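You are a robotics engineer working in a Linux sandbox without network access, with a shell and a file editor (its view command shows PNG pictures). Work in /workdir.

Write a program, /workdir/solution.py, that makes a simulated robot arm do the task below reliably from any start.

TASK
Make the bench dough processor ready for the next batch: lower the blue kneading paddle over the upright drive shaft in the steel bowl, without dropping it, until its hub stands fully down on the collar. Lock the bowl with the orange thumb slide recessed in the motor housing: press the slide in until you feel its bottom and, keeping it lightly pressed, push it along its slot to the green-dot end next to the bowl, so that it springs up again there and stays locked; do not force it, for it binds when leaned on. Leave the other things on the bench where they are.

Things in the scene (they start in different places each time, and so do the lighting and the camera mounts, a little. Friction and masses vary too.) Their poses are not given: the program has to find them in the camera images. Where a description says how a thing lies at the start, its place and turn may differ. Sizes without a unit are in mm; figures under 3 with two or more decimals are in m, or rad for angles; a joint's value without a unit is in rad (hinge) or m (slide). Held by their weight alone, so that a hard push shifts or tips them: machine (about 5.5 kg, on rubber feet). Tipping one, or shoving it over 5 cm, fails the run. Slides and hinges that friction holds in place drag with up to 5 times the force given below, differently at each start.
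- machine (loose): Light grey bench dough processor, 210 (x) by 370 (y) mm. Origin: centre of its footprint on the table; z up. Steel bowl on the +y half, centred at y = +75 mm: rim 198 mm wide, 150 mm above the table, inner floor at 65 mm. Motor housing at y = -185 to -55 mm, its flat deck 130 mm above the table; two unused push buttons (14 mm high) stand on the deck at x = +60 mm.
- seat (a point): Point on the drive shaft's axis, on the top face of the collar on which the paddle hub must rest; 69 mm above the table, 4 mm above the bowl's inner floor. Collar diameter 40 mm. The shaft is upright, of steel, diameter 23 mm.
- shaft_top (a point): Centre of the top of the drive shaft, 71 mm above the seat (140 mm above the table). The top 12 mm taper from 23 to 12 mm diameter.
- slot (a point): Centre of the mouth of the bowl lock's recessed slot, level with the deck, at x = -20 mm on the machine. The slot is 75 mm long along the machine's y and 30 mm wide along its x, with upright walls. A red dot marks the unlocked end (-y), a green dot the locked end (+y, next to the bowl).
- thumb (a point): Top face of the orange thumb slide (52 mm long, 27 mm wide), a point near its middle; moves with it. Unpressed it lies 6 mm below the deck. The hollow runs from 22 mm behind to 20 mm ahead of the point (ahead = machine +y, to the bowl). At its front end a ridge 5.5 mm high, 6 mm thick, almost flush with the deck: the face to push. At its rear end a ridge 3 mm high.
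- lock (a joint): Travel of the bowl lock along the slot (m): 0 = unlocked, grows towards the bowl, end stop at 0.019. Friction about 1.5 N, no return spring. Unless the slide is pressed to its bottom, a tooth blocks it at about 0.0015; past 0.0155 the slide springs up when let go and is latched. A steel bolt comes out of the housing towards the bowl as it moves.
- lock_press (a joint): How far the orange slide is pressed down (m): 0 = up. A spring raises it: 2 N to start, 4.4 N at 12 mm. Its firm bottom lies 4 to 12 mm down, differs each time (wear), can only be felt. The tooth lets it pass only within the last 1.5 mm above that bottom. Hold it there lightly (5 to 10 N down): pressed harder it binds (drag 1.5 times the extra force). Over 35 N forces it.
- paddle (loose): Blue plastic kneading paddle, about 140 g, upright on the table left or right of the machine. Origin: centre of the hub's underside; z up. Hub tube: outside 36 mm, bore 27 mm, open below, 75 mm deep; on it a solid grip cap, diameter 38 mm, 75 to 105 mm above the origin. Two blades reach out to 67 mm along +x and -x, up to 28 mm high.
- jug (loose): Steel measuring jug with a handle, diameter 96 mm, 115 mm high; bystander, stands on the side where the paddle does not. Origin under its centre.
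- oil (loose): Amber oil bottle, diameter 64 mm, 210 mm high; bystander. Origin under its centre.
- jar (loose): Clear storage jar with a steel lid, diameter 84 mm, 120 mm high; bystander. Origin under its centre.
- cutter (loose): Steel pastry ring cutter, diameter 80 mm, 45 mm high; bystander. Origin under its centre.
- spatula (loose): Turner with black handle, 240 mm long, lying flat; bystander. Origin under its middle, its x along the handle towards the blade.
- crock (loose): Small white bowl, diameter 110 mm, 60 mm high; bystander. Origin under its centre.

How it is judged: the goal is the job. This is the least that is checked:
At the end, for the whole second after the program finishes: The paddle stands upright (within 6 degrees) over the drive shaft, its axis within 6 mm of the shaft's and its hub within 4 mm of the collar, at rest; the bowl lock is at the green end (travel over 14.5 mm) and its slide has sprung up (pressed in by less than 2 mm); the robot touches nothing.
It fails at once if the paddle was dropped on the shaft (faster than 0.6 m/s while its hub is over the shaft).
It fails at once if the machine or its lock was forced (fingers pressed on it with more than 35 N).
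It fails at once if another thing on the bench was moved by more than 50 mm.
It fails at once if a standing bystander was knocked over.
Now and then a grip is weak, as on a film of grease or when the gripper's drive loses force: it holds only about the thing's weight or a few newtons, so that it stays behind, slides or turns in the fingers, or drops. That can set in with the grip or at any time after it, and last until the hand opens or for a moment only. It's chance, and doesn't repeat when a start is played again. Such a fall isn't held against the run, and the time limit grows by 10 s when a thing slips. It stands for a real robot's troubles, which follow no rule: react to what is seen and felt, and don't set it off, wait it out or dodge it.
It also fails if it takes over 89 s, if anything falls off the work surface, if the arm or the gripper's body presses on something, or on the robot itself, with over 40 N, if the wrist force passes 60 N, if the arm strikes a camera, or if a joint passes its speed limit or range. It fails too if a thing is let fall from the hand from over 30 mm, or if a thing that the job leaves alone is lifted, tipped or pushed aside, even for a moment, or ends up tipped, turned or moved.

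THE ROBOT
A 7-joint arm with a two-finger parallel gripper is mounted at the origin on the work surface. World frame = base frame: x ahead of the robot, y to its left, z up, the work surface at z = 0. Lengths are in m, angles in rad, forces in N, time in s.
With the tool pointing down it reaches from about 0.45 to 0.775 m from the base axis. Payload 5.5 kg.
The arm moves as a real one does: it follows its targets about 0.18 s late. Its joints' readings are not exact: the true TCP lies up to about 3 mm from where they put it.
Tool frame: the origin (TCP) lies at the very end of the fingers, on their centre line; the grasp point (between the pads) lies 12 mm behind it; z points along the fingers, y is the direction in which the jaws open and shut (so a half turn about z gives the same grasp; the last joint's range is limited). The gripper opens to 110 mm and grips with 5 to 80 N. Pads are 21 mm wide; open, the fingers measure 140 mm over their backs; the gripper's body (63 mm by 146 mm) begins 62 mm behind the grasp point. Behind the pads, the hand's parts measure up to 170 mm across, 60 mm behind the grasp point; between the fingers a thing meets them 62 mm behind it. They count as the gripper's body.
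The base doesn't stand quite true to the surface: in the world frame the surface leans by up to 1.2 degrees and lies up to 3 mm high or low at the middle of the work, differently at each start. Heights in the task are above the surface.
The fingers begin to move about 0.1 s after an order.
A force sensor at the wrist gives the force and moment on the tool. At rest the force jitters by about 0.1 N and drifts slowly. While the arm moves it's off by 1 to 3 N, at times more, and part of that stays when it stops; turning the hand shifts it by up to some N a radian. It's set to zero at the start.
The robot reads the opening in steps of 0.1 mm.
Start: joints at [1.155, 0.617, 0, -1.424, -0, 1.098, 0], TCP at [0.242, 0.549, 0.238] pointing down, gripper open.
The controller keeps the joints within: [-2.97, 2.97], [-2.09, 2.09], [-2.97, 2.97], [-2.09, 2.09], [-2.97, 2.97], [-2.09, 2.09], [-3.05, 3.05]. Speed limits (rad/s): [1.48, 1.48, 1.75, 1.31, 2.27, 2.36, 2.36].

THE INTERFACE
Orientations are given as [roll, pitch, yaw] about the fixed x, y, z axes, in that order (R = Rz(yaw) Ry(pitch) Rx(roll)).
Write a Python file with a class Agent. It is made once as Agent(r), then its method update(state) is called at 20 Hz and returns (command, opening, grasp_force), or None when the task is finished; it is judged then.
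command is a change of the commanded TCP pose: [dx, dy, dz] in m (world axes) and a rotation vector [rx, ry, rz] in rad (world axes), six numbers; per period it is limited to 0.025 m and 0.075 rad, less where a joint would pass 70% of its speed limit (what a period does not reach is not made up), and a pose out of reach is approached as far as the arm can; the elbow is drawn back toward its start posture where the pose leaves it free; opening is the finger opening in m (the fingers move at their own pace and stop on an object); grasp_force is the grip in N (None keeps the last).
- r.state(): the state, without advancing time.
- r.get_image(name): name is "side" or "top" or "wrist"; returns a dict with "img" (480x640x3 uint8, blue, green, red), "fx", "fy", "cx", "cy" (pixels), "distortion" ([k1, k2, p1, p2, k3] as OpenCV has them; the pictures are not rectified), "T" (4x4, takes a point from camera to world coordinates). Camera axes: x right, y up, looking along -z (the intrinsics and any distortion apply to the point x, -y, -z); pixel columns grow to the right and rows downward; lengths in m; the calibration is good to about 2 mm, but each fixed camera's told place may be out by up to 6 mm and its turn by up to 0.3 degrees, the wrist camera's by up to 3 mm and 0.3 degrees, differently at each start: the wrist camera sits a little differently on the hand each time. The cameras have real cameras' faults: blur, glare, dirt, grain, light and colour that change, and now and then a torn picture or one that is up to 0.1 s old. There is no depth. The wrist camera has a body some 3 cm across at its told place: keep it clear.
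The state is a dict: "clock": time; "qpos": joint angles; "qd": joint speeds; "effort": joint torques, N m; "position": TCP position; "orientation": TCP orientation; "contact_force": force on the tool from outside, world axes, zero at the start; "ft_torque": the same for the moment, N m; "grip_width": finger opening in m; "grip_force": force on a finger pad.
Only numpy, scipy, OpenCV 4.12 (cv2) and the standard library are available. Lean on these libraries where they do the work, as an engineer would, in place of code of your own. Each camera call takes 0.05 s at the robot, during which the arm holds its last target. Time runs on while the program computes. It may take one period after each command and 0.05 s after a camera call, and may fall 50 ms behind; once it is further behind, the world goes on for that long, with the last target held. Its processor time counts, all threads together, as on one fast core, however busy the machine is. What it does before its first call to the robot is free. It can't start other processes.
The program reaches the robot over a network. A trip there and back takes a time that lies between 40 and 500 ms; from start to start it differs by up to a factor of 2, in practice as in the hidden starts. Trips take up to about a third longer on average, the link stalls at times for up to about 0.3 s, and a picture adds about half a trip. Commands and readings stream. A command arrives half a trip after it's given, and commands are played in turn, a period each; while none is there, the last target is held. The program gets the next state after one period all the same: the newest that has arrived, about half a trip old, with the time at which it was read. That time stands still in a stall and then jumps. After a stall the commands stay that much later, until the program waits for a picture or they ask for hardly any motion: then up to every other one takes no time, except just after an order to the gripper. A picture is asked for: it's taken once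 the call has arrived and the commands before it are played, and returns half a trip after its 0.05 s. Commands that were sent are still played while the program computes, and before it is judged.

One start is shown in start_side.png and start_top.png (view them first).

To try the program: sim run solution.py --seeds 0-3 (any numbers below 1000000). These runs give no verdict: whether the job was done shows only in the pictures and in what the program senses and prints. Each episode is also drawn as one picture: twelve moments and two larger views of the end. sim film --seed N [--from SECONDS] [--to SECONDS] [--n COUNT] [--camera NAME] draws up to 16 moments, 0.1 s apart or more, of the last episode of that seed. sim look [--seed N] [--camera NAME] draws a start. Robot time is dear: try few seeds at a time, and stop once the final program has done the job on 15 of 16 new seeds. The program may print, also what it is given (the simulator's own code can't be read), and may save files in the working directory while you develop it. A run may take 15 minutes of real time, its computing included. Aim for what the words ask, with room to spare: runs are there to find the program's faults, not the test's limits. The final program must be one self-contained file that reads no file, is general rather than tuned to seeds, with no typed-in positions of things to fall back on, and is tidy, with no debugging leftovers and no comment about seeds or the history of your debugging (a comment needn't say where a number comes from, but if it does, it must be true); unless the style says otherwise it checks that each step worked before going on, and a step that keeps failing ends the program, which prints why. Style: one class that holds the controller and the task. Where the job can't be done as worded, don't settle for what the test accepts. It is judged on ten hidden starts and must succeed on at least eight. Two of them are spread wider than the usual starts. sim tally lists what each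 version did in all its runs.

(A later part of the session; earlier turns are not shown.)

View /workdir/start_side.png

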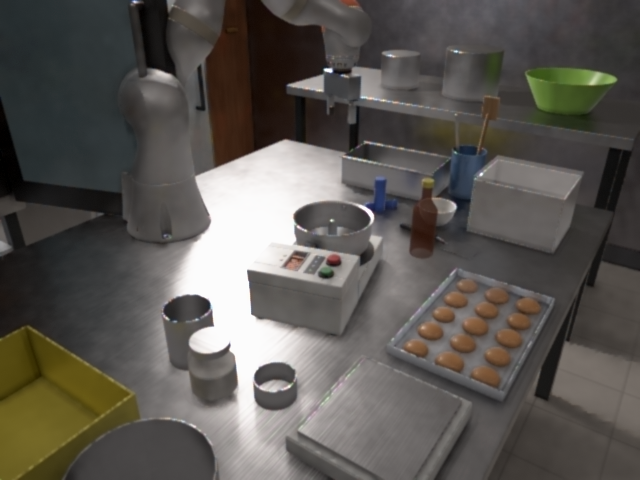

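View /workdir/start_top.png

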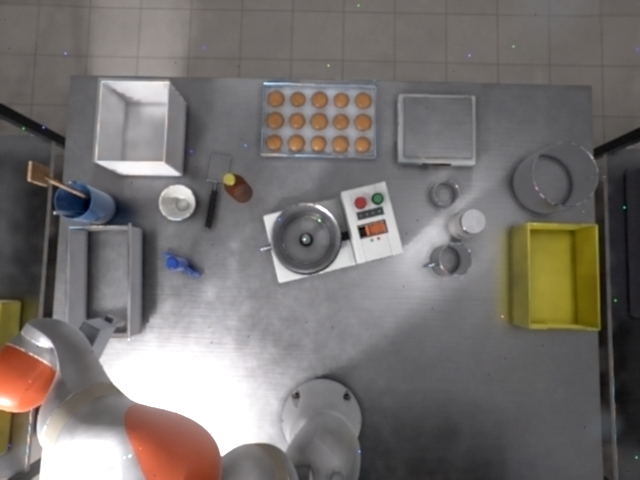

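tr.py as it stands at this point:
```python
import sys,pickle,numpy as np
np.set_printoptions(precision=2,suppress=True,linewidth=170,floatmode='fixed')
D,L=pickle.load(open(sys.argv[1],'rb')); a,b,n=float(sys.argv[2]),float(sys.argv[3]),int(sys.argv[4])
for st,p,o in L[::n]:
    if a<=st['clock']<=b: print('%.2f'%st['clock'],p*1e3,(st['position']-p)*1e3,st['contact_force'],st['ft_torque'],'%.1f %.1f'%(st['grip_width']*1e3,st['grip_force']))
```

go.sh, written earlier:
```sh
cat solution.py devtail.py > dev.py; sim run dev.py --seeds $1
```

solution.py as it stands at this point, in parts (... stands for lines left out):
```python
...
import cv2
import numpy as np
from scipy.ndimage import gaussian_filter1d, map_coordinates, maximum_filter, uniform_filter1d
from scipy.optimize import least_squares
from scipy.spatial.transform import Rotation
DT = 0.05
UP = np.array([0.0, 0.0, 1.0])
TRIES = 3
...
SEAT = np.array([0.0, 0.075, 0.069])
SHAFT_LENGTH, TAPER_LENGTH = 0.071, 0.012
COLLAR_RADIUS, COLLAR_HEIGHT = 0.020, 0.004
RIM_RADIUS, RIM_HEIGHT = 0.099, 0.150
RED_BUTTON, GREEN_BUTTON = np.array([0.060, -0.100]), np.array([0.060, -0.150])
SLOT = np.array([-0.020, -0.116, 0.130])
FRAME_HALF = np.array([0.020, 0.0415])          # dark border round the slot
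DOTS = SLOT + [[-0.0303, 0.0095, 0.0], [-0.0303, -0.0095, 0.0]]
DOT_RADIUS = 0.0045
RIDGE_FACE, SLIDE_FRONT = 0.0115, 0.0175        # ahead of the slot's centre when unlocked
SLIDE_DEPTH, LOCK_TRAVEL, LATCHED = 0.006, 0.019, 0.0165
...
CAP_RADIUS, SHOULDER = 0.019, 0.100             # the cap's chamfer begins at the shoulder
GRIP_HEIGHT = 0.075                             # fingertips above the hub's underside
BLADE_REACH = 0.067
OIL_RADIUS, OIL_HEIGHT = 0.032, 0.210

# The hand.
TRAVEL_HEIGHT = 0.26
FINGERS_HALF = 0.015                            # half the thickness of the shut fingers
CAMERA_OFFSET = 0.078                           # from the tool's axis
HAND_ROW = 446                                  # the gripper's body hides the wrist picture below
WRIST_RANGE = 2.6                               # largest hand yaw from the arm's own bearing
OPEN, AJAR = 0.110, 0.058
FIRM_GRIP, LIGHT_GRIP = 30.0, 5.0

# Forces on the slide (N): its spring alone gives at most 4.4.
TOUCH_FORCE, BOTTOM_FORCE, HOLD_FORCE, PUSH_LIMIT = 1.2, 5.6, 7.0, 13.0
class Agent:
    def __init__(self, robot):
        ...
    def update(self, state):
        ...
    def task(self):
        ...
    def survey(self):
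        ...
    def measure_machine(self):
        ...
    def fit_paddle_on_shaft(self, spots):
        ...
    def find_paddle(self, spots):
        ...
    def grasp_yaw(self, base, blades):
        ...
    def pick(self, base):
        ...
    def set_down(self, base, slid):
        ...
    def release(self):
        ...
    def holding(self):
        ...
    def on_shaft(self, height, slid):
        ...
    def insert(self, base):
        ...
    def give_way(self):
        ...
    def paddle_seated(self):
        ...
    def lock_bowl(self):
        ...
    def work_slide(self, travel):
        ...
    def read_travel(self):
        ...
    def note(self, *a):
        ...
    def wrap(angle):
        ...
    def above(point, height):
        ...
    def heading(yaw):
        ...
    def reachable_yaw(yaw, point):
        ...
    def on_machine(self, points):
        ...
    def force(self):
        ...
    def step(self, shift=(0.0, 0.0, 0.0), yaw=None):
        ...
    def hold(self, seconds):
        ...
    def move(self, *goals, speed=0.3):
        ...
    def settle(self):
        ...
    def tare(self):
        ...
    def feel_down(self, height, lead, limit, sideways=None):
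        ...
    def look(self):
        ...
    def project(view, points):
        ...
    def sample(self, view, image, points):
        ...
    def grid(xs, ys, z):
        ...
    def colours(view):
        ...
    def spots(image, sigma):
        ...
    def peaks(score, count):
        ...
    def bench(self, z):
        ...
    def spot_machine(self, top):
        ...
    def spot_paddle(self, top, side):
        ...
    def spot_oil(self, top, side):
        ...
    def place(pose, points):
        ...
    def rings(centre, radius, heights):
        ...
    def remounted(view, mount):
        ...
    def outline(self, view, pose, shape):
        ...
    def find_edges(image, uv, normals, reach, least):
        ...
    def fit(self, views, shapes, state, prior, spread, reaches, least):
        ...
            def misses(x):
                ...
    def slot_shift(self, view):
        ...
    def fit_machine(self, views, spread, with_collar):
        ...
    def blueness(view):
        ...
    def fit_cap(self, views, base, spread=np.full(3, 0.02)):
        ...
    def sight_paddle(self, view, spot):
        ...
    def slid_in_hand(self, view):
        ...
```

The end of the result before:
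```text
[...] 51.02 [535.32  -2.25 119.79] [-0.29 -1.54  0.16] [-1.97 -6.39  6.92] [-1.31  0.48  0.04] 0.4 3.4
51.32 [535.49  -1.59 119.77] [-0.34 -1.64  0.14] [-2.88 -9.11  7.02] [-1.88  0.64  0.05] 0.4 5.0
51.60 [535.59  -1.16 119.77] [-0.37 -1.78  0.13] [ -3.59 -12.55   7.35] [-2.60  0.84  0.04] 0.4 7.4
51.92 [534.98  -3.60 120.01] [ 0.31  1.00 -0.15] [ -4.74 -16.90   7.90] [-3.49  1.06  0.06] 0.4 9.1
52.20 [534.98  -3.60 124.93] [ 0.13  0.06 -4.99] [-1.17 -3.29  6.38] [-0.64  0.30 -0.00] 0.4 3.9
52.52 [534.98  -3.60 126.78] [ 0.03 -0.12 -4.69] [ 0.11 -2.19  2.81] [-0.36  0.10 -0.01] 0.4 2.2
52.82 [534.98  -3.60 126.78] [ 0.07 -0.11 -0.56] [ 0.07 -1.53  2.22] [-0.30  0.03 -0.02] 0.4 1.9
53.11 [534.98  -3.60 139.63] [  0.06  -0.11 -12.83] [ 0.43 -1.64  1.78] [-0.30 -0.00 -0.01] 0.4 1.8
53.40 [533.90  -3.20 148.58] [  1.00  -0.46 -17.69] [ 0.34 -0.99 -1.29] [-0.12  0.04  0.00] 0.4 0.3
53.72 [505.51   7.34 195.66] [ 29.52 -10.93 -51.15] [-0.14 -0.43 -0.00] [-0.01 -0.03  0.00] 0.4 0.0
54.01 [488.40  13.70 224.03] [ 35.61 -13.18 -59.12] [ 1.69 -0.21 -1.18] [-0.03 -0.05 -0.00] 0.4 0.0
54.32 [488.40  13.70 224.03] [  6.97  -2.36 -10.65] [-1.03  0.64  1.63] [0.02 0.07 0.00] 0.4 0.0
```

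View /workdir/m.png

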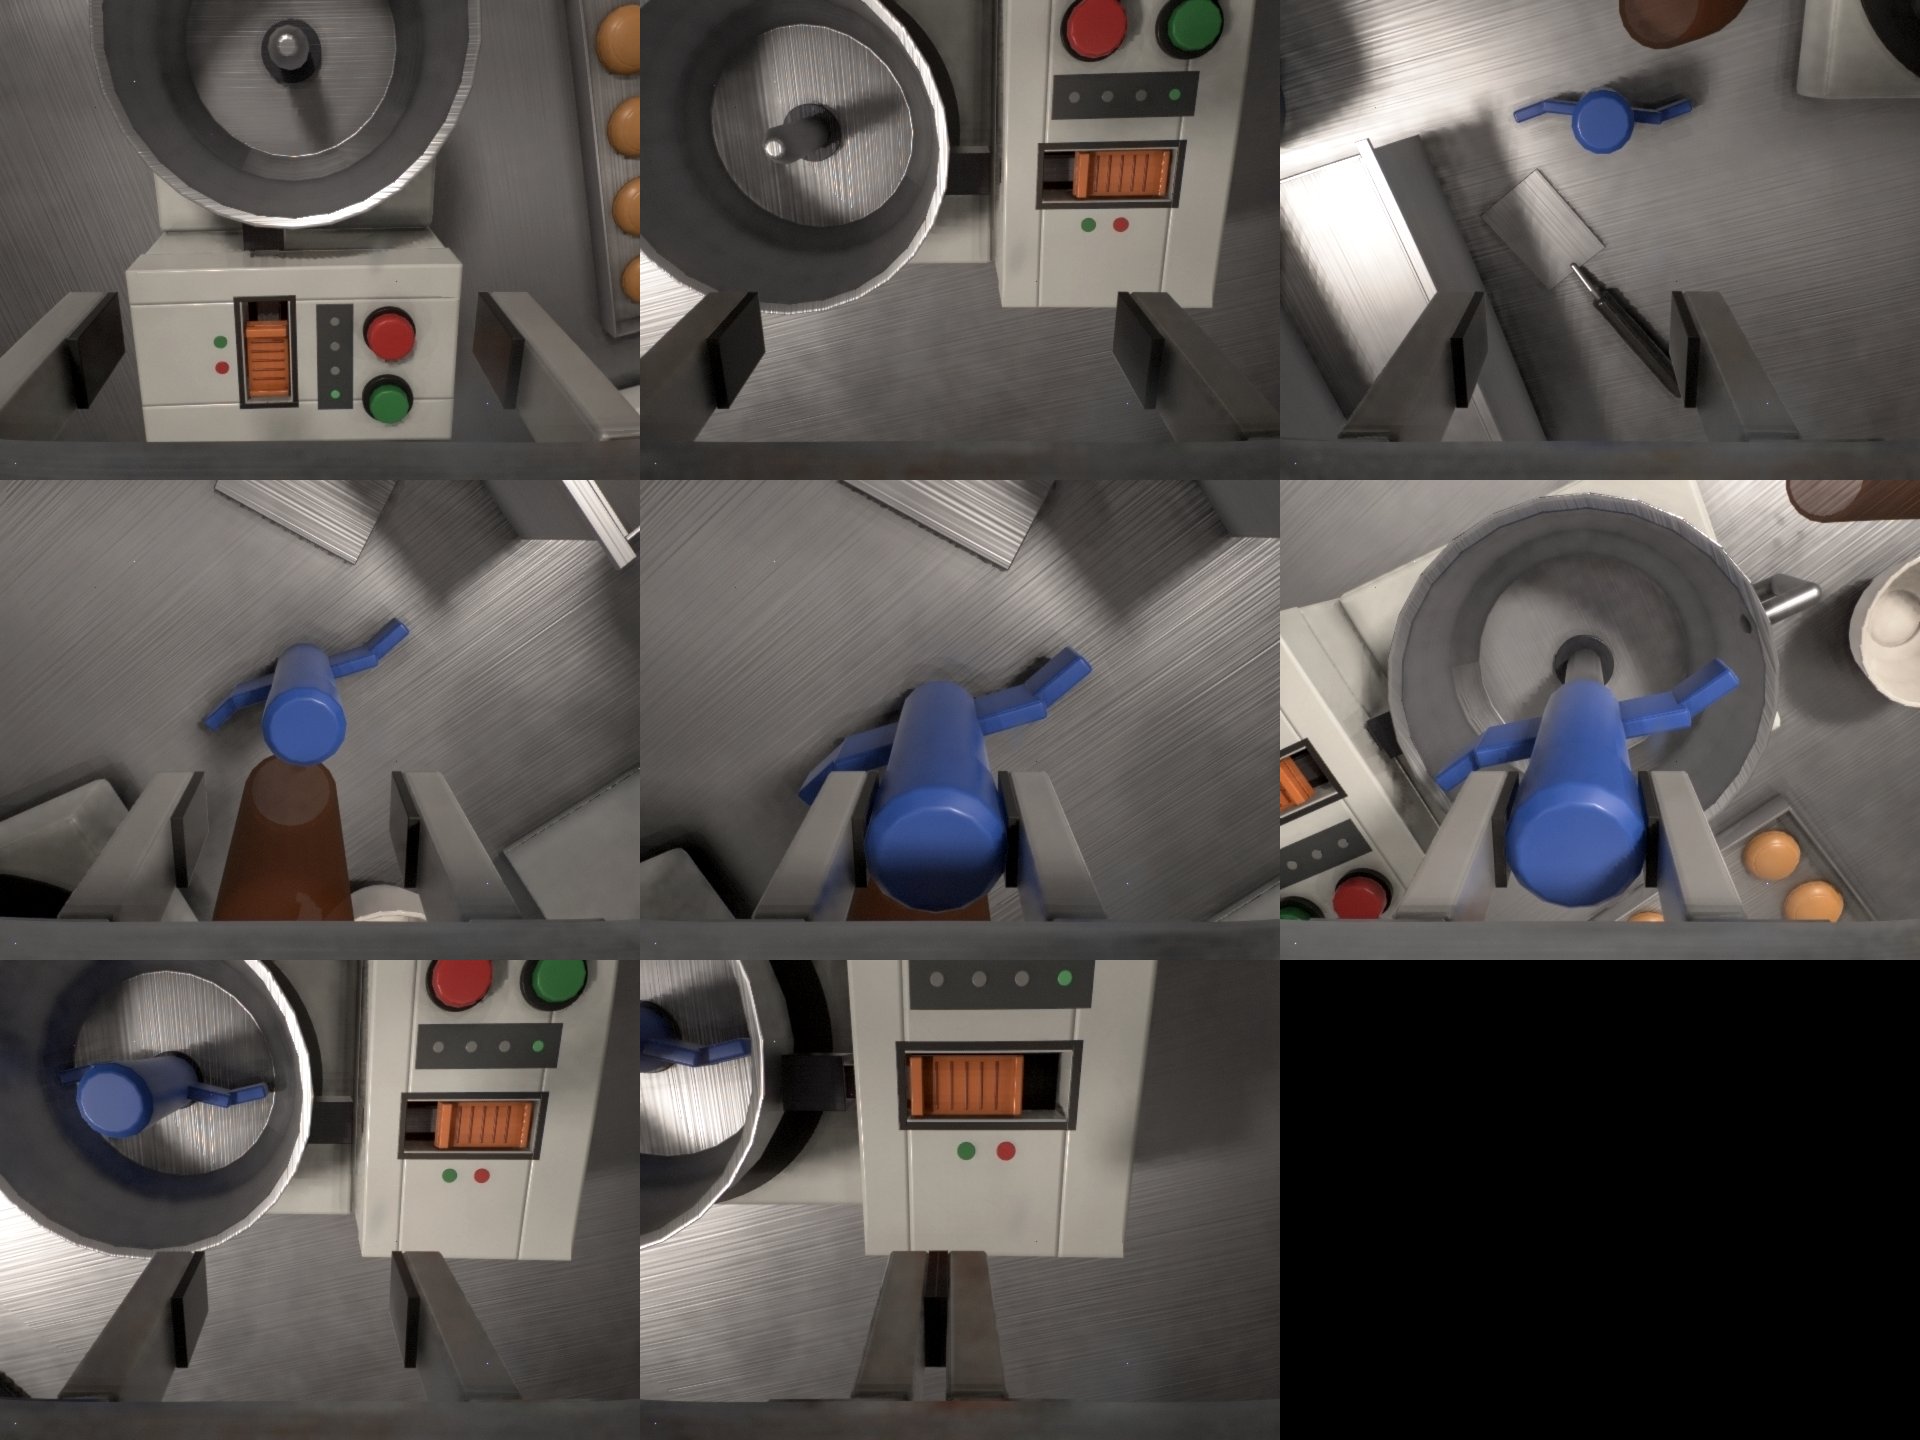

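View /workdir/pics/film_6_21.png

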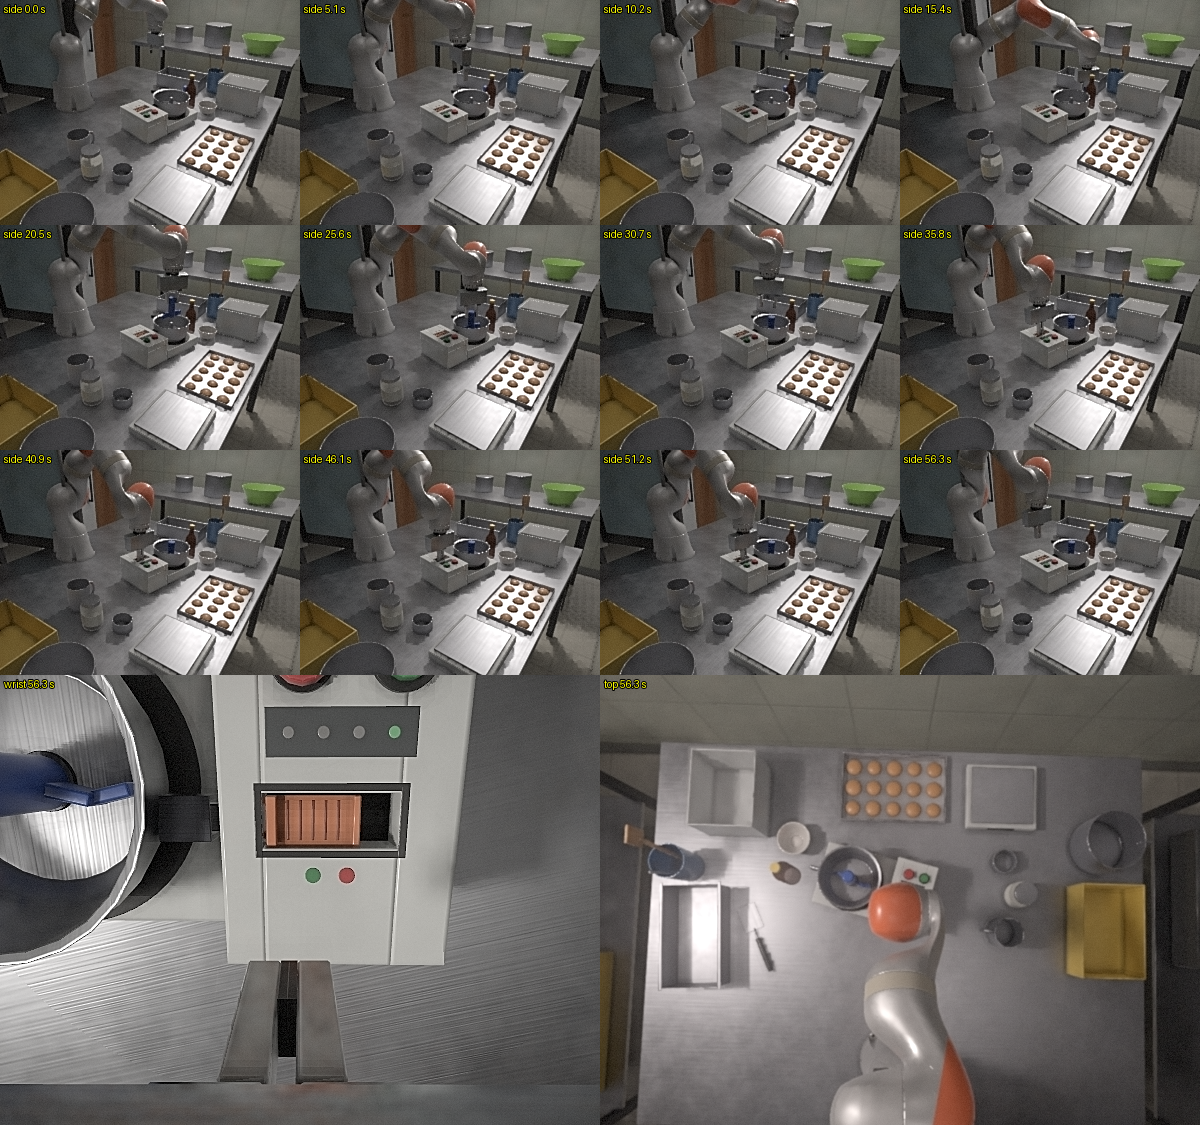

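```bash
cd /workdir; sed -i 's/^HAND_ROW = 446 /HAND_ROW = 436 /' solution.py; sh go.sh 10-17 | grep -v drawn
```

```text
seed 10: ran (66.48 s, 0.42 s of it while the program computed)
  peaks (forces smoothed over 0.04 s; joint_speed as a share of its limit): {'wrist_N': 17.85, 'joint_speed': 0.4}
  printed:
    7.6 machine [ 0.6019 -0.0104  0.0006  0.0072  0.0059 -0.2061  0.0018  0.0019  0.0006  0.0003 -0.003  -0.0008] [0.9131 0.919 ] [1.     1.     1.     0.95   1.     1.     1.     0.7143]
    10.7 sight [ 0.388 -0.428  0.   ] [ 0.3916 -0.4305 -0.0057] 0.85 18.1783
    12.8 cap [ 0.3916 -0.4309 -0.0019] 0.7 yaw 0.2173 1.7802
    16.3 hand 0.4838 0.0374 29.99
    16.3 lifted -0.001
    20.4 hand 0.4694 0.0374 29.9904
    20.4 over shaft -0.0015
    33.6 seat True -0.0003 [-0.4993 -0.3876  4.7736]
    35.5 machine [ 0.6021 -0.0107  0.0006  0.0072  0.0059 -0.2083  0.0018  0.0019  0.0006  0.0003 -0.003  -0.0008] [0.9396] [1. 1. 1.]
    35.5 seated [0.     0.0001 0.0001] 0.55
    41.5 touch 0.0022
    50.4 bottom -0.0088
    61.3 pushed 0.0202 [ -2.7673 -13.501    6.497 ]
    62.7 sprung [ 0.5961 -1.7974  2.3274]
    64.3 lock True 0.0187
    Done: the paddle is seated and the bowl is locked.
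    saved data/r18039_8.pkl
seed 11: ran (54.55 s, 0.47 s of it while the program computed)
  peaks (forces smoothed over 0.04 s; joint_speed as a share of its limit): {'wrist_N': 19.72, 'joint_speed': 0.45}
  printed:
    6.4 machine [ 0.5339  0.0984 -0.0028 -0.0022 -0.0084 -0.2834 -0.0007  0.0023  0.0011  0.0008  0.0018  0.0002] [0.907  0.9122] [1.     1.     1.     1.     1.     1.     1.     0.7857]
    8.8 sight [0.284 0.312 0.   ] [ 0.2902  0.3094 -0.0084] 0.975 18.1783
    11.5 cap [ 0.2901  0.3097 -0.0069] 0.825 yaw -1.5827 0.0
    14.7 hand 0.3626 0.0375 29.9942
    14.7 lifted -0.001
    17.8 hand 0.2513 0.0375 29.9944
    17.8 over shaft -0.0015
    26.8 seat True 0.0014 [-0.8777 -0.0715  3.5163]
    29.6 machine [ 0.5341  0.0981 -0.0028 -0.0022 -0.0084 -0.2838 -0.0007  0.0023  0.0011  0.0008  0.0018  0.0002] [0.9283] [1. 1. 1.]
    29.6 seated [-0.0001  0.0002  0.0007] 0.775
    34.7 touch 0.0014
    42.6 bottom -0.0113
    49.8 pushed 0.0203 [ -3.5936 -13.2327   7.1638]
    51.1 sprung [-0.2681 -0.9975  2.3072]
    52.7 lock True 0.0187
    Done: the paddle is seated and the bowl is locked.
    saved data/r18026_3806.pkl
seed 12: ran (54.99 s, 0.47 s of it while the program computed)
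  peaks (forces smoothed over 0.04 s; joint_speed as a share of its limit): {'wrist_N': 17.92, 'joint_speed': 0.41}
  printed:
    6.7 machine [ 0.603   0.0548  0.0045 -0.0029 -0.0121 -0.1942  0.0006 -0.0007 -0.0007  0.0009 -0.0012 -0.0003] [0.8411 0.8639] [1.     1.     1.     1.     1.     1.     1.     0.7857]
    9.7 sight [ 0.428 -0.428  0.   ] [ 0.4274 -0.4275 -0.0005] 0.975 18.5752
    12.2 cap [ 0.428  -0.4282  0.0046] 0.825 yaw 0.8144 2.4086
    15.4 hand 0.5572 0.0375 29.9709
    15.4 lifted -0.0015
    19.4 hand 0.4907 0.0375 29.9708
    19.4 over shaft -0.002
    28.9 seat True 0.0 [-0.3437  0.5948  3.518 ]
    31.4 machine [ 0.603   0.0548  0.0045 -0.0029 -0.0121 -0.1933  0.0006 -0.0007 -0.0007  0.0009 -0.0012 -0.0003] [0.9207] [1. 1. 1.]
    31.4 seated [ 0.0005  0.0002 -0.0012] 0.85
    38.0 touch -0.0004
    42.3 bottom -0.0057
    50.4 pushed 0.02 [ -2.3905 -12.8003   6.3998]
    51.5 sprung [ 0.1101 -0.86    2.1975]
    53.1 lock True 0.0183
    Done: the paddle is seated and the bowl is locked.
    saved data/r18028_2091.pkl
seed 13: ran (64.08 s, 0.47 s of it while the program computed)
  peaks (forces smoothed over 0.04 s; joint_speed as a share of its limit): {'wrist_N': 19.5, 'joint_speed': 0.47}
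  printed:
    7.0 machine [ 0.5181  0.0614  0.003   0.0045  0.0062 -0.1416 -0.0013  0.0005 -0.0002 -0.0022  0.0009  0.0001] [0.9162 0.9059] [1.     1.     1.     0.925  1.     1.     1.     0.7857]
    9.7 sight [ 0.464 -0.292  0.   ] [ 0.4624 -0.2892 -0.0047] 0.975 18.5752
    12.8 cap [ 0.4632 -0.2887  0.001 ] 0.625 yaw -1.5088 0.0524
    16.1 hand 0.3485 0.0375 29.9999
    16.1 lifted -0.001
    19.8 hand 0.4244 0.0375 30.0
    19.8 over shaft -0.0005
    32.5 seat True 0.0003 [-0.1989  0.4139  5.2048]
    35.4 machine [ 0.5183  0.061   0.003   0.0045  0.0062 -0.1427 -0.0013  0.0005 -0.0002 -0.0022  0.0009  0.0001] [0.9378] [1. 1. 1.]
    35.4 seated [-0.0001  0.0001 -0.0006] 0.95
    42.3 touch -0.0005
    49.6 bottom -0.0085
    59.0 pushed 0.0202 [ -2.3233 -13.5184   6.8701]
    60.3 sprung [ 0.2851 -1.2853  2.2383]
    62.0 lock True 0.0187
    Done: the paddle is seated and the bowl is locked.
    saved data/r18038_939.pkl
seed 14: ran (65.41 s, 0.48 s of it while the program computed)
  peaks (forces smoothed over 0.04 s; joint_speed as a share of its limit): {'wrist_N': 16.74, 'joint_speed': 0.44}
  printed:
    7.4 machine [ 0.4959 -0.0779  0.0016 -0.0052 -0.007   0.2167 -0.0003  0.0015  0.0003 -0.0005 -0.0012 -0.0005] [0.8912 0.8897] [1.     1.     1.     0.95   1.     1.     1.     0.8095]
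    10.3 sight [0.368 0.3   0.   ] [ 0.3725  0.2908 -0.005 ] 0.95 16.3907
    12.6 cap [ 0.3723  0.2909 -0.0043] 0.85 yaw 0.8629 2.4609
    15.9 hand 0.4612 0.0374 26.8358
    15.9 lifted -0.0015
    19.2 hand 0.4617 0.0374 26.836
    19.2 over shaft -0.0015
    30.9 seat True 0.0005 [-0.3681  0.9096  5.1787]
    33.1 machine [ 0.4958 -0.0781  0.0016 -0.0052 -0.007   0.2168 -0.0003  0.0015  0.0003 -0.0005 -0.0012 -0.0005] [0.9281] [1. 1. 1.]
    33.1 seated [0.0009 0.0005 0.0053] 0.5
    34.1 machine [ 0.4959 -0.0781  0.0016 -0.0052 -0.007   0.2167 -0.0003  0.0015  0.0003 -0.0005 -0.0012 -0.0005] [0.9326] [1. 1. 1.]
    34.1 seated [0.0009 0.0005 0.0057] 0.525
    40.4 touch 0.0008
    50.0 bottom -0.0102
    60.3 pushed 0.0199 [  2.1416 -13.1122   5.1561]
    61.7 sprung [ 0.0552 -0.7618  2.2621]
    63.3 lock True 0.0183
    Done: the paddle is seated and the bowl is locked.
    saved data/r18088_4304.pkl
seed 15: ran (54.09 s, 0.42 s of it while the program computed)
  peaks (forces smoothed over 0.04 s; joint_speed as a share of its limit): {'wrist_N': 17.49, 'joint_speed': 0.44}
  printed:
    6.8 machine [ 0.6221 -0.0039  0.0002  0.0144 -0.0032 -0.2724  0.0025  0.     -0.      0.002  -0.0031 -0.0006] [0.9008 0.9016] [1.     1.     1.     1.     1.     1.     1.     0.7857]
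    9.9 sight [0.42  0.452 0.   ] [ 0.4201  0.4453 -0.0001] 0.975 18.9752
    12.8 cap [0.4203 0.4456 0.0062] 0.75 yaw -1.7855 2.9322
    15.9 hand 0.4063 0.0375 30.0001
    15.9 lifted -0.0005
    19.5 hand 0.3755 0.0375 29.9998
    19.5 over shaft -0.0015
    28.4 seat True 0.0019 [-1.3048  0.3105  8.1007]
    31.4 machine [ 0.6224 -0.0044  0.0002  0.0144 -0.0032 -0.2722  0.0025  0.     -0.      0.002  -0.0031 -0.0006] [0.9316] [1. 1. 1.]
    31.4 seated [0.0002 0.0002 0.001 ] 1.0
    37.2 touch -0.0009
    41.4 bottom -0.0061
    49.6 pushed 0.0203 [ -4.1932 -12.6446   6.7191]
    50.7 sprung [-0.1575 -2.0587  2.0895]
    52.3 lock True 0.0185
    Done: the paddle is seated and the bowl is locked.
    saved data/r18078_5788.pkl
seed 16: ran (61.93 s, 0.42 s of it while the program computed)
  peaks (forces smoothed over 0.04 s; joint_speed as a share of its limit): {'wrist_N': 17.24, 'joint_speed': 0.41}
  printed:
    7.5 machine [ 0.5543 -0.1089  0.0057 -0.0068  0.0003 -0.0907  0.0006  0.0017 -0.0001  0.0012 -0.0001 -0.    ] [0.8873 0.8724] [1.     1.     1.     0.7619 1.     1.     1.     0.7619]
    10.1 sight [ 0.424 -0.472  0.   ] [ 0.4305 -0.4687  0.0019] 0.925 18.7814
    12.0 cap [ 0.4307 -0.4691  0.0075] 0.85 yaw 0.2722 1.8326
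    15.3 hand 0.4306 0.0374 29.996
    15.3 lifted -0.0015
    19.0 hand 0.4576 0.0374 29.9956
    19.0 over shaft -0.002
    28.9 seat True 0.0052 [-0.2985  1.2738  6.4196]
    30.7 machine [ 0.5541 -0.1093  0.0057 -0.0068  0.0003 -0.0912  0.0006  0.0017 -0.0001  0.0012 -0.0001 -0.    ] [0.9154] [1. 1. 1.]
    30.7 seated [0.0004 0.0002 0.0023] 0.775
    37.3 touch 0.0002
    47.1 bottom -0.0106
    56.9 pushed 0.0201 [ -1.4383 -13.2519   5.1095]
    58.3 sprung [ 0.289  -1.0756  1.9595]
    59.9 lock True 0.0185
    Done: the paddle is seated and the bowl is locked.
    saved data/r18101_8973.pkl
seed 17: ran (40.93 s, 0.63 s of it while the program computed)
  peaks (forces smoothed over 0.04 s; joint_speed as a share of its limit): {'wrist_N': 7.55, 'joint_speed': 0.52}
  printed:
    7.0 machine [ 0.6344 -0.0208  0.0036  0.0165 -0.0054 -0.0816  0.0004 -0.0011 -0.0008 -0.001  -0.0001  0.0001] [0.925  0.9196] [1.     1.     1.     0.975  1.     1.     1.     0.7857]
    9.9 sight [0.356 0.288 0.   ] [0.3627 0.2794 0.0005] 0.9 18.7814
    12.7 cap [0.3628 0.2793 0.0036] 0.9 yaw 1.2564 2.8274
    16.0 hand 0.4128 0.0375 30.0
    16.0 lifted -0.002
    19.3 hand 0.4166 0.0375 30.0002
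    19.3 over shaft -0.0015
    30.5 seat False -0.0052 [-0.3818  0.0683  2.2095]
    33.3 machine [ 0.6344 -0.0208  0.0036  0.0165 -0.0054 -0.0815  0.0004 -0.0011 -0.0008 -0.001  -0.0001  0.0001] [0.9359] [1. 1. 1.]
    33.3 seated [0.0004 0.0002 0.0042] 0.475
    34.3 machine [ 0.6344 -0.0209  0.0036  0.0165 -0.0054 -0.0815  0.0004 -0.0011 -0.0008 -0.001  -0.0001  0.0001] [0.9395] [1. 1. 1.]
    34.3 seated [0.0004 0.0002 0.0041] 0.45
    35.2 machine [ 0.6344 -0.0209  0.0036  0.0165 -0.0054 -0.0816  0.0004 -0.0011 -0.0008 -0.001  -0.0001  0.0001] [0.9305] [1. 1. 1.]
    35.2 seated [0.0003 0.0002 0.0043] 0.45
    37.9 sight [0.3628 0.2793 0.0036] [0.2628 0.1793 0.0036] 0.0 0.0
    39.0 sight [0.3628 0.2793 0.0036] [0.2628 0.1793 0.0036] 0.0 0.0
    Stopped: the wrist camera does not show the paddle standing upright
    saved data/r18086_9642.pkl
8 run
```

```bash
cd /workdir; python3 tr.py data/r18086_9642.pkl 25 31 4; echo; python3 tr.py data/r18101_8973.pkl 25 29.5 3; cat > t5.py <<'E'
import cv2,numpy as np,pickle,glob
from solution import *
O=[]
for f in ['r18086_9642','r18088_4304','r18039_8','r18101_8973']:
    D,l=pickle.load(open(f'data/{f}.pkl','rb')); v=D[8]
    O.append(np.vstack([cv2.resize(x[20:260,:240],None,fx=2,fy=2) for x in (v['img'],cv2.cvtColor((Agent.blueness(v)*200+30).clip(0,255).astype('u1'),8))]))
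cv2.imwrite('m.png',np.hstack(O))
E
python3 t5.py
```

View /workdir/m.png

```text
25.01 [639.67  51.60 169.68] [-0.06 -0.01 12.00] [ 0.27 -0.05 -1.69] [ 0.00 -0.01 -0.01] 37.5 30.0
25.22 [639.67  51.60 164.65] [-0.04 -0.01 12.00] [ 0.14  0.19 -1.17] [ 0.01  0.01 -0.01] 37.5 30.0
25.42 [639.67  51.60 159.65] [-0.06 -0.01 12.00] [-0.29  0.03 -1.11] [0.01 0.00 0.00] 37.5 30.0
25.61 [639.67  51.60 159.37] [-0.05 -0.00  7.79] [ 0.02 -0.03 -1.43] [0.01 0.00 0.00] 37.5 30.0
25.82 [639.67  51.60 159.37] [-0.06  0.01  2.44] [-0.22  0.05 -1.91] [ 0.01  0.00 -0.01] 38.1 5.0
26.01 [639.67  51.60 158.17] [-0.07 -0.01  1.53] [-0.07  0.13 -1.43] [0.01 0.01 0.00] 38.1 5.0
26.23 [639.67  51.60 157.33] [-0.05  0.00  2.00] [ 0.23  0.04 -1.49] [0.01 0.01 0.00] 38.1 5.0
26.43 [639.67  51.60 156.60] [-0.06 -0.00  1.95] [-0.01  0.11 -1.50] [ 0.01  0.00 -0.01] 38.1 5.0
26.62 [639.67  51.60 155.61] [-0.06  0.00  2.00] [-0.18  0.27 -1.26] [-0.00  0.00 -0.00] 38.1 5.0
26.82 [639.67  51.60 154.90] [-0.05  0.00  2.00] [-0.17 -0.03 -1.16] [ 0.02  0.01 -0.01] 38.1 5.0
27.01 [639.67  51.60 154.04] [-0.06 -0.00  2.00] [ 0.09 -0.09 -1.12] [ 0.02  0.01 -0.01] 38.1 5.0
27.23 [639.67  51.60 153.16] [-0.06 -0.00  2.00] [ 0.13  0.00 -1.52] [ 0.02  0.00 -0.00] 38.1 5.0
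27.43 [639.67  51.60 152.33] [-0.06 -0.01  2.00] [-0.18  0.12 -1.46] [ 0.01  0.01 -0.01] 38.1 5.0
27.62 [639.67  51.60 151.59] [-0.00  0.00  2.00] [ 0.00 -0.02  0.56] [ 0.00  0.03 -0.01] 37.5 5.0
27.82 [639.67  51.60 150.78] [-0.00  0.01  2.00] [0.06 0.43 0.67] [ 0.01  0.03 -0.00] 37.5 5.0
28.02 [639.67  51.60 150.01] [0.01 0.00 2.00] [0.17 0.20 0.50] [ 0.01  0.03 -0.01] 37.5 5.0
28.22 [639.67  51.60 149.20] [0.00 0.00 2.00] [-0.08  0.33  0.40] [ 0.02  0.03 -0.01] 37.5 5.0
28.43 [639.67  51.60 148.35] [-0.00  0.01  2.00] [-0.24 -0.03  0.50] [-0.01  0.03 -0.01] 37.5 5.0
28.62 [639.67  51.60 147.56] [-0.00 -0.00  2.00] [0.05 0.28 0.57] [-0.00  0.01  0.00] 37.5 5.0
28.82 [639.67  51.60 146.77] [-0.00  0.01  2.00] [-0.02  0.13  0.57] [-0.00  0.03 -0.01] 37.5 5.0
29.02 [639.67  51.60 145.94] [0.00 0.00 2.00] [-0.04  0.43  0.55] [-0.00  0.02 -0.03] 37.5 5.0
29.22 [639.67  51.60 145.20] [ 0.01 -0.00  2.00] [0.33 0.09 0.56] [ 0.01  0.02 -0.01] 37.5 5.0
29.43 [639.67  51.60 144.33] [-0.00  0.00  2.00] [-0.04 -0.10  1.01] [ 0.00  0.03 -0.02] 37.5 5.0
29.62 [639.67  51.60 143.55] [-0.00  0.01  2.00] [-0.13 -0.06  0.90] [0.01 0.02 0.00] 37.5 5.0
29.82 [639.67  51.60 142.73] [0.00 0.00 2.00] [ 0.10 -0.05  0.88] [ 0.01  0.02 -0.01] 37.5 5.0
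30.02 [639.67  51.60 141.95] [0.01 0.00 2.00] [0.03 0.14 0.64] [-0.00  0.01  0.00] 37.5 5.0
30.21 [639.67  51.60 141.22] [0.01 0.01 2.00] [0.08 0.02 0.66] [ 0.02  0.01 -0.00] 37.5 5.0
30.42 [639.67  51.60 140.37] [0.01 0.00 2.00] [0.11 0.09 1.02] [-0.01  0.01 -0.01] 37.5 5.0
30.62 [639.67  51.60 140.37] [0.01 0.00 1.22] [0.18 0.30 1.01] [ 0.01  0.02 -0.01] 37.5 5.0
30.82 [639.67  51.60 140.37] [0.01 0.00 0.41] [ 0.40 -0.19  0.48] [ 0.01  0.01 -0.00] 37.5 5.0

25.11 [561.14 -33.28 180.02] [-0.03  0.01 12.00] [-0.29  0.09 -1.67] [0.00 0.02 0.02] 37.4 30.0
25.25 [561.14 -33.28 177.07] [-0.03  0.01 12.00] [-0.54  0.20 -1.57] [-0.00  0.01 -0.00] 37.4 30.0
25.41 [561.14 -33.28 172.78] [-0.05  0.00 12.00] [-0.74 -0.25 -2.06] [-0.00  0.03  0.00] 37.4 30.0
25.55 [561.14 -33.28 170.06] [-0.05  0.00 12.00] [-0.03 -0.03 -2.09] [0.00 0.01 0.01] 37.4 30.0
25.71 [561.14 -33.28 167.22] [-0.04  0.01 12.00] [-0.23 -0.05 -1.22] [0.00 0.02 0.01] 37.4 30.0
25.85 [561.14 -33.28 164.09] [-0.03  0.01 12.00] [-0.04  0.34 -1.81] [-0.01  0.01  0.00] 37.4 30.0
26.01 [561.14 -33.28 160.34] [-0.05  0.01 12.00] [-0.26 -0.00 -1.79] [0.00 0.00 0.00] 37.4 30.0
26.16 [561.14 -33.28 159.19] [-0.05  0.00 10.17] [-0.06  0.31 -1.72] [-0.01  0.01  0.01] 37.4 30.0
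26.31 [561.14 -33.28 159.19] [-0.04 -0.00  7.27] [-0.08 -0.04 -1.58] [0.01 0.00 0.01] 37.4 30.0
26.46 [561.14 -33.28 159.19] [-0.03  0.01  3.90] [-0.30  0.27 -1.81] [0.00 0.02 0.01] 37.4 30.0
26.61 [561.14 -33.28 158.64] [-0.08  0.01  1.60] [-0.51  0.28 -1.99] [0.01 0.02 0.02] 37.9 5.0
26.74 [561.14 -33.28 157.74] [-0.06  0.01  1.68] [ 0.10 -0.05 -0.70] [-0.01  0.02  0.01] 37.9 5.0
26.91 [561.14 -33.28 157.18] [-0.05  0.01  2.00] [ 0.04  0.13 -1.76] [0.00 0.02 0.01] 37.7 5.0
27.06 [561.14 -33.28 156.99] [-0.04 -0.00  2.00] [ 0.05  0.21 -1.60] [0.01 0.00 0.00] 37.7 5.0
27.21 [561.14 -33.28 156.32] [-0.04  0.01  2.00] [-0.16 -0.12 -1.67] [0.00 0.02 0.00] 37.7 5.0
27.34 [561.14 -33.28 155.61] [-0.05 -0.00  2.00] [-0.42  0.07 -1.66] [-0.01  0.01  0.01] 37.7 5.0
27.51 [561.14 -33.28 155.16] [-0.05  0.00  2.00] [-0.21 -0.00 -1.67] [0.01 0.01 0.02] 37.7 5.0
27.65 [561.14 -33.28 154.75] [-0.05  0.01  2.00] [-0.09  0.03 -1.47] [0.01 0.02 0.01] 37.7 5.0
27.81 [561.14 -33.28 154.10] [-0.05  0.01  1.96] [-0.14  0.05 -1.61] [0.01 0.01 0.01] 37.7 5.0
27.96 [561.14 -33.28 153.47] [-0.06  0.01  2.00] [ 0.11  0.18 -1.95] [0.01 0.02 0.01] 37.7 5.0
28.11 [561.14 -33.28 153.03] [-0.05  0.01  2.00] [-0.09  0.06 -2.03] [-0.00  0.01 -0.01] 37.7 5.0
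28.26 [561.14 -33.28 152.52] [-0.05  0.01  2.00] [-0.12  0.15 -1.42] [-0.01  0.01  0.01] 37.7 5.0
28.41 [561.14 -33.28 151.90] [-0.04 -0.00  2.00] [-0.29  0.05 -1.81] [0.00 0.02 0.01] 37.7 5.0
28.54 [561.14 -33.28 151.40] [-0.05  0.01  2.00] [-0.06  0.07 -1.60] [ 0.00  0.00 -0.00] 37.7 5.0
28.71 [561.14 -33.28 150.87] [-0.05  0.01  2.00] [-0.18 -0.07 -1.48] [0.01 0.02 0.01] 37.7 5.0
28.85 [561.14 -33.28 150.53] [0.02 0.04 1.89] [-0.62  1.11  4.83] [ 0.16  0.08 -0.01] 37.7 5.0
29.00 [561.14 -33.28 150.53] [0.21 0.17 1.60] [-1.36  2.43 10.81] [0.55 0.23 0.02] 37.7 5.0
29.16 [561.14 -33.28 150.53] [0.24 0.18 1.08] [-1.25  2.51 10.85] [0.55 0.22 0.02] 37.7 5.0
29.30 [561.14 -33.28 150.53] [0.24 0.19 0.63] [-1.20  2.42 10.80] [0.56 0.19 0.02] 37.7 5.0
29.46 [561.14 -33.28 163.39] [ -0.00   0.01 -12.79] [-0.33  0.27  0.22] [ 0.01  0.02 -0.00] 56.8 0.0
```

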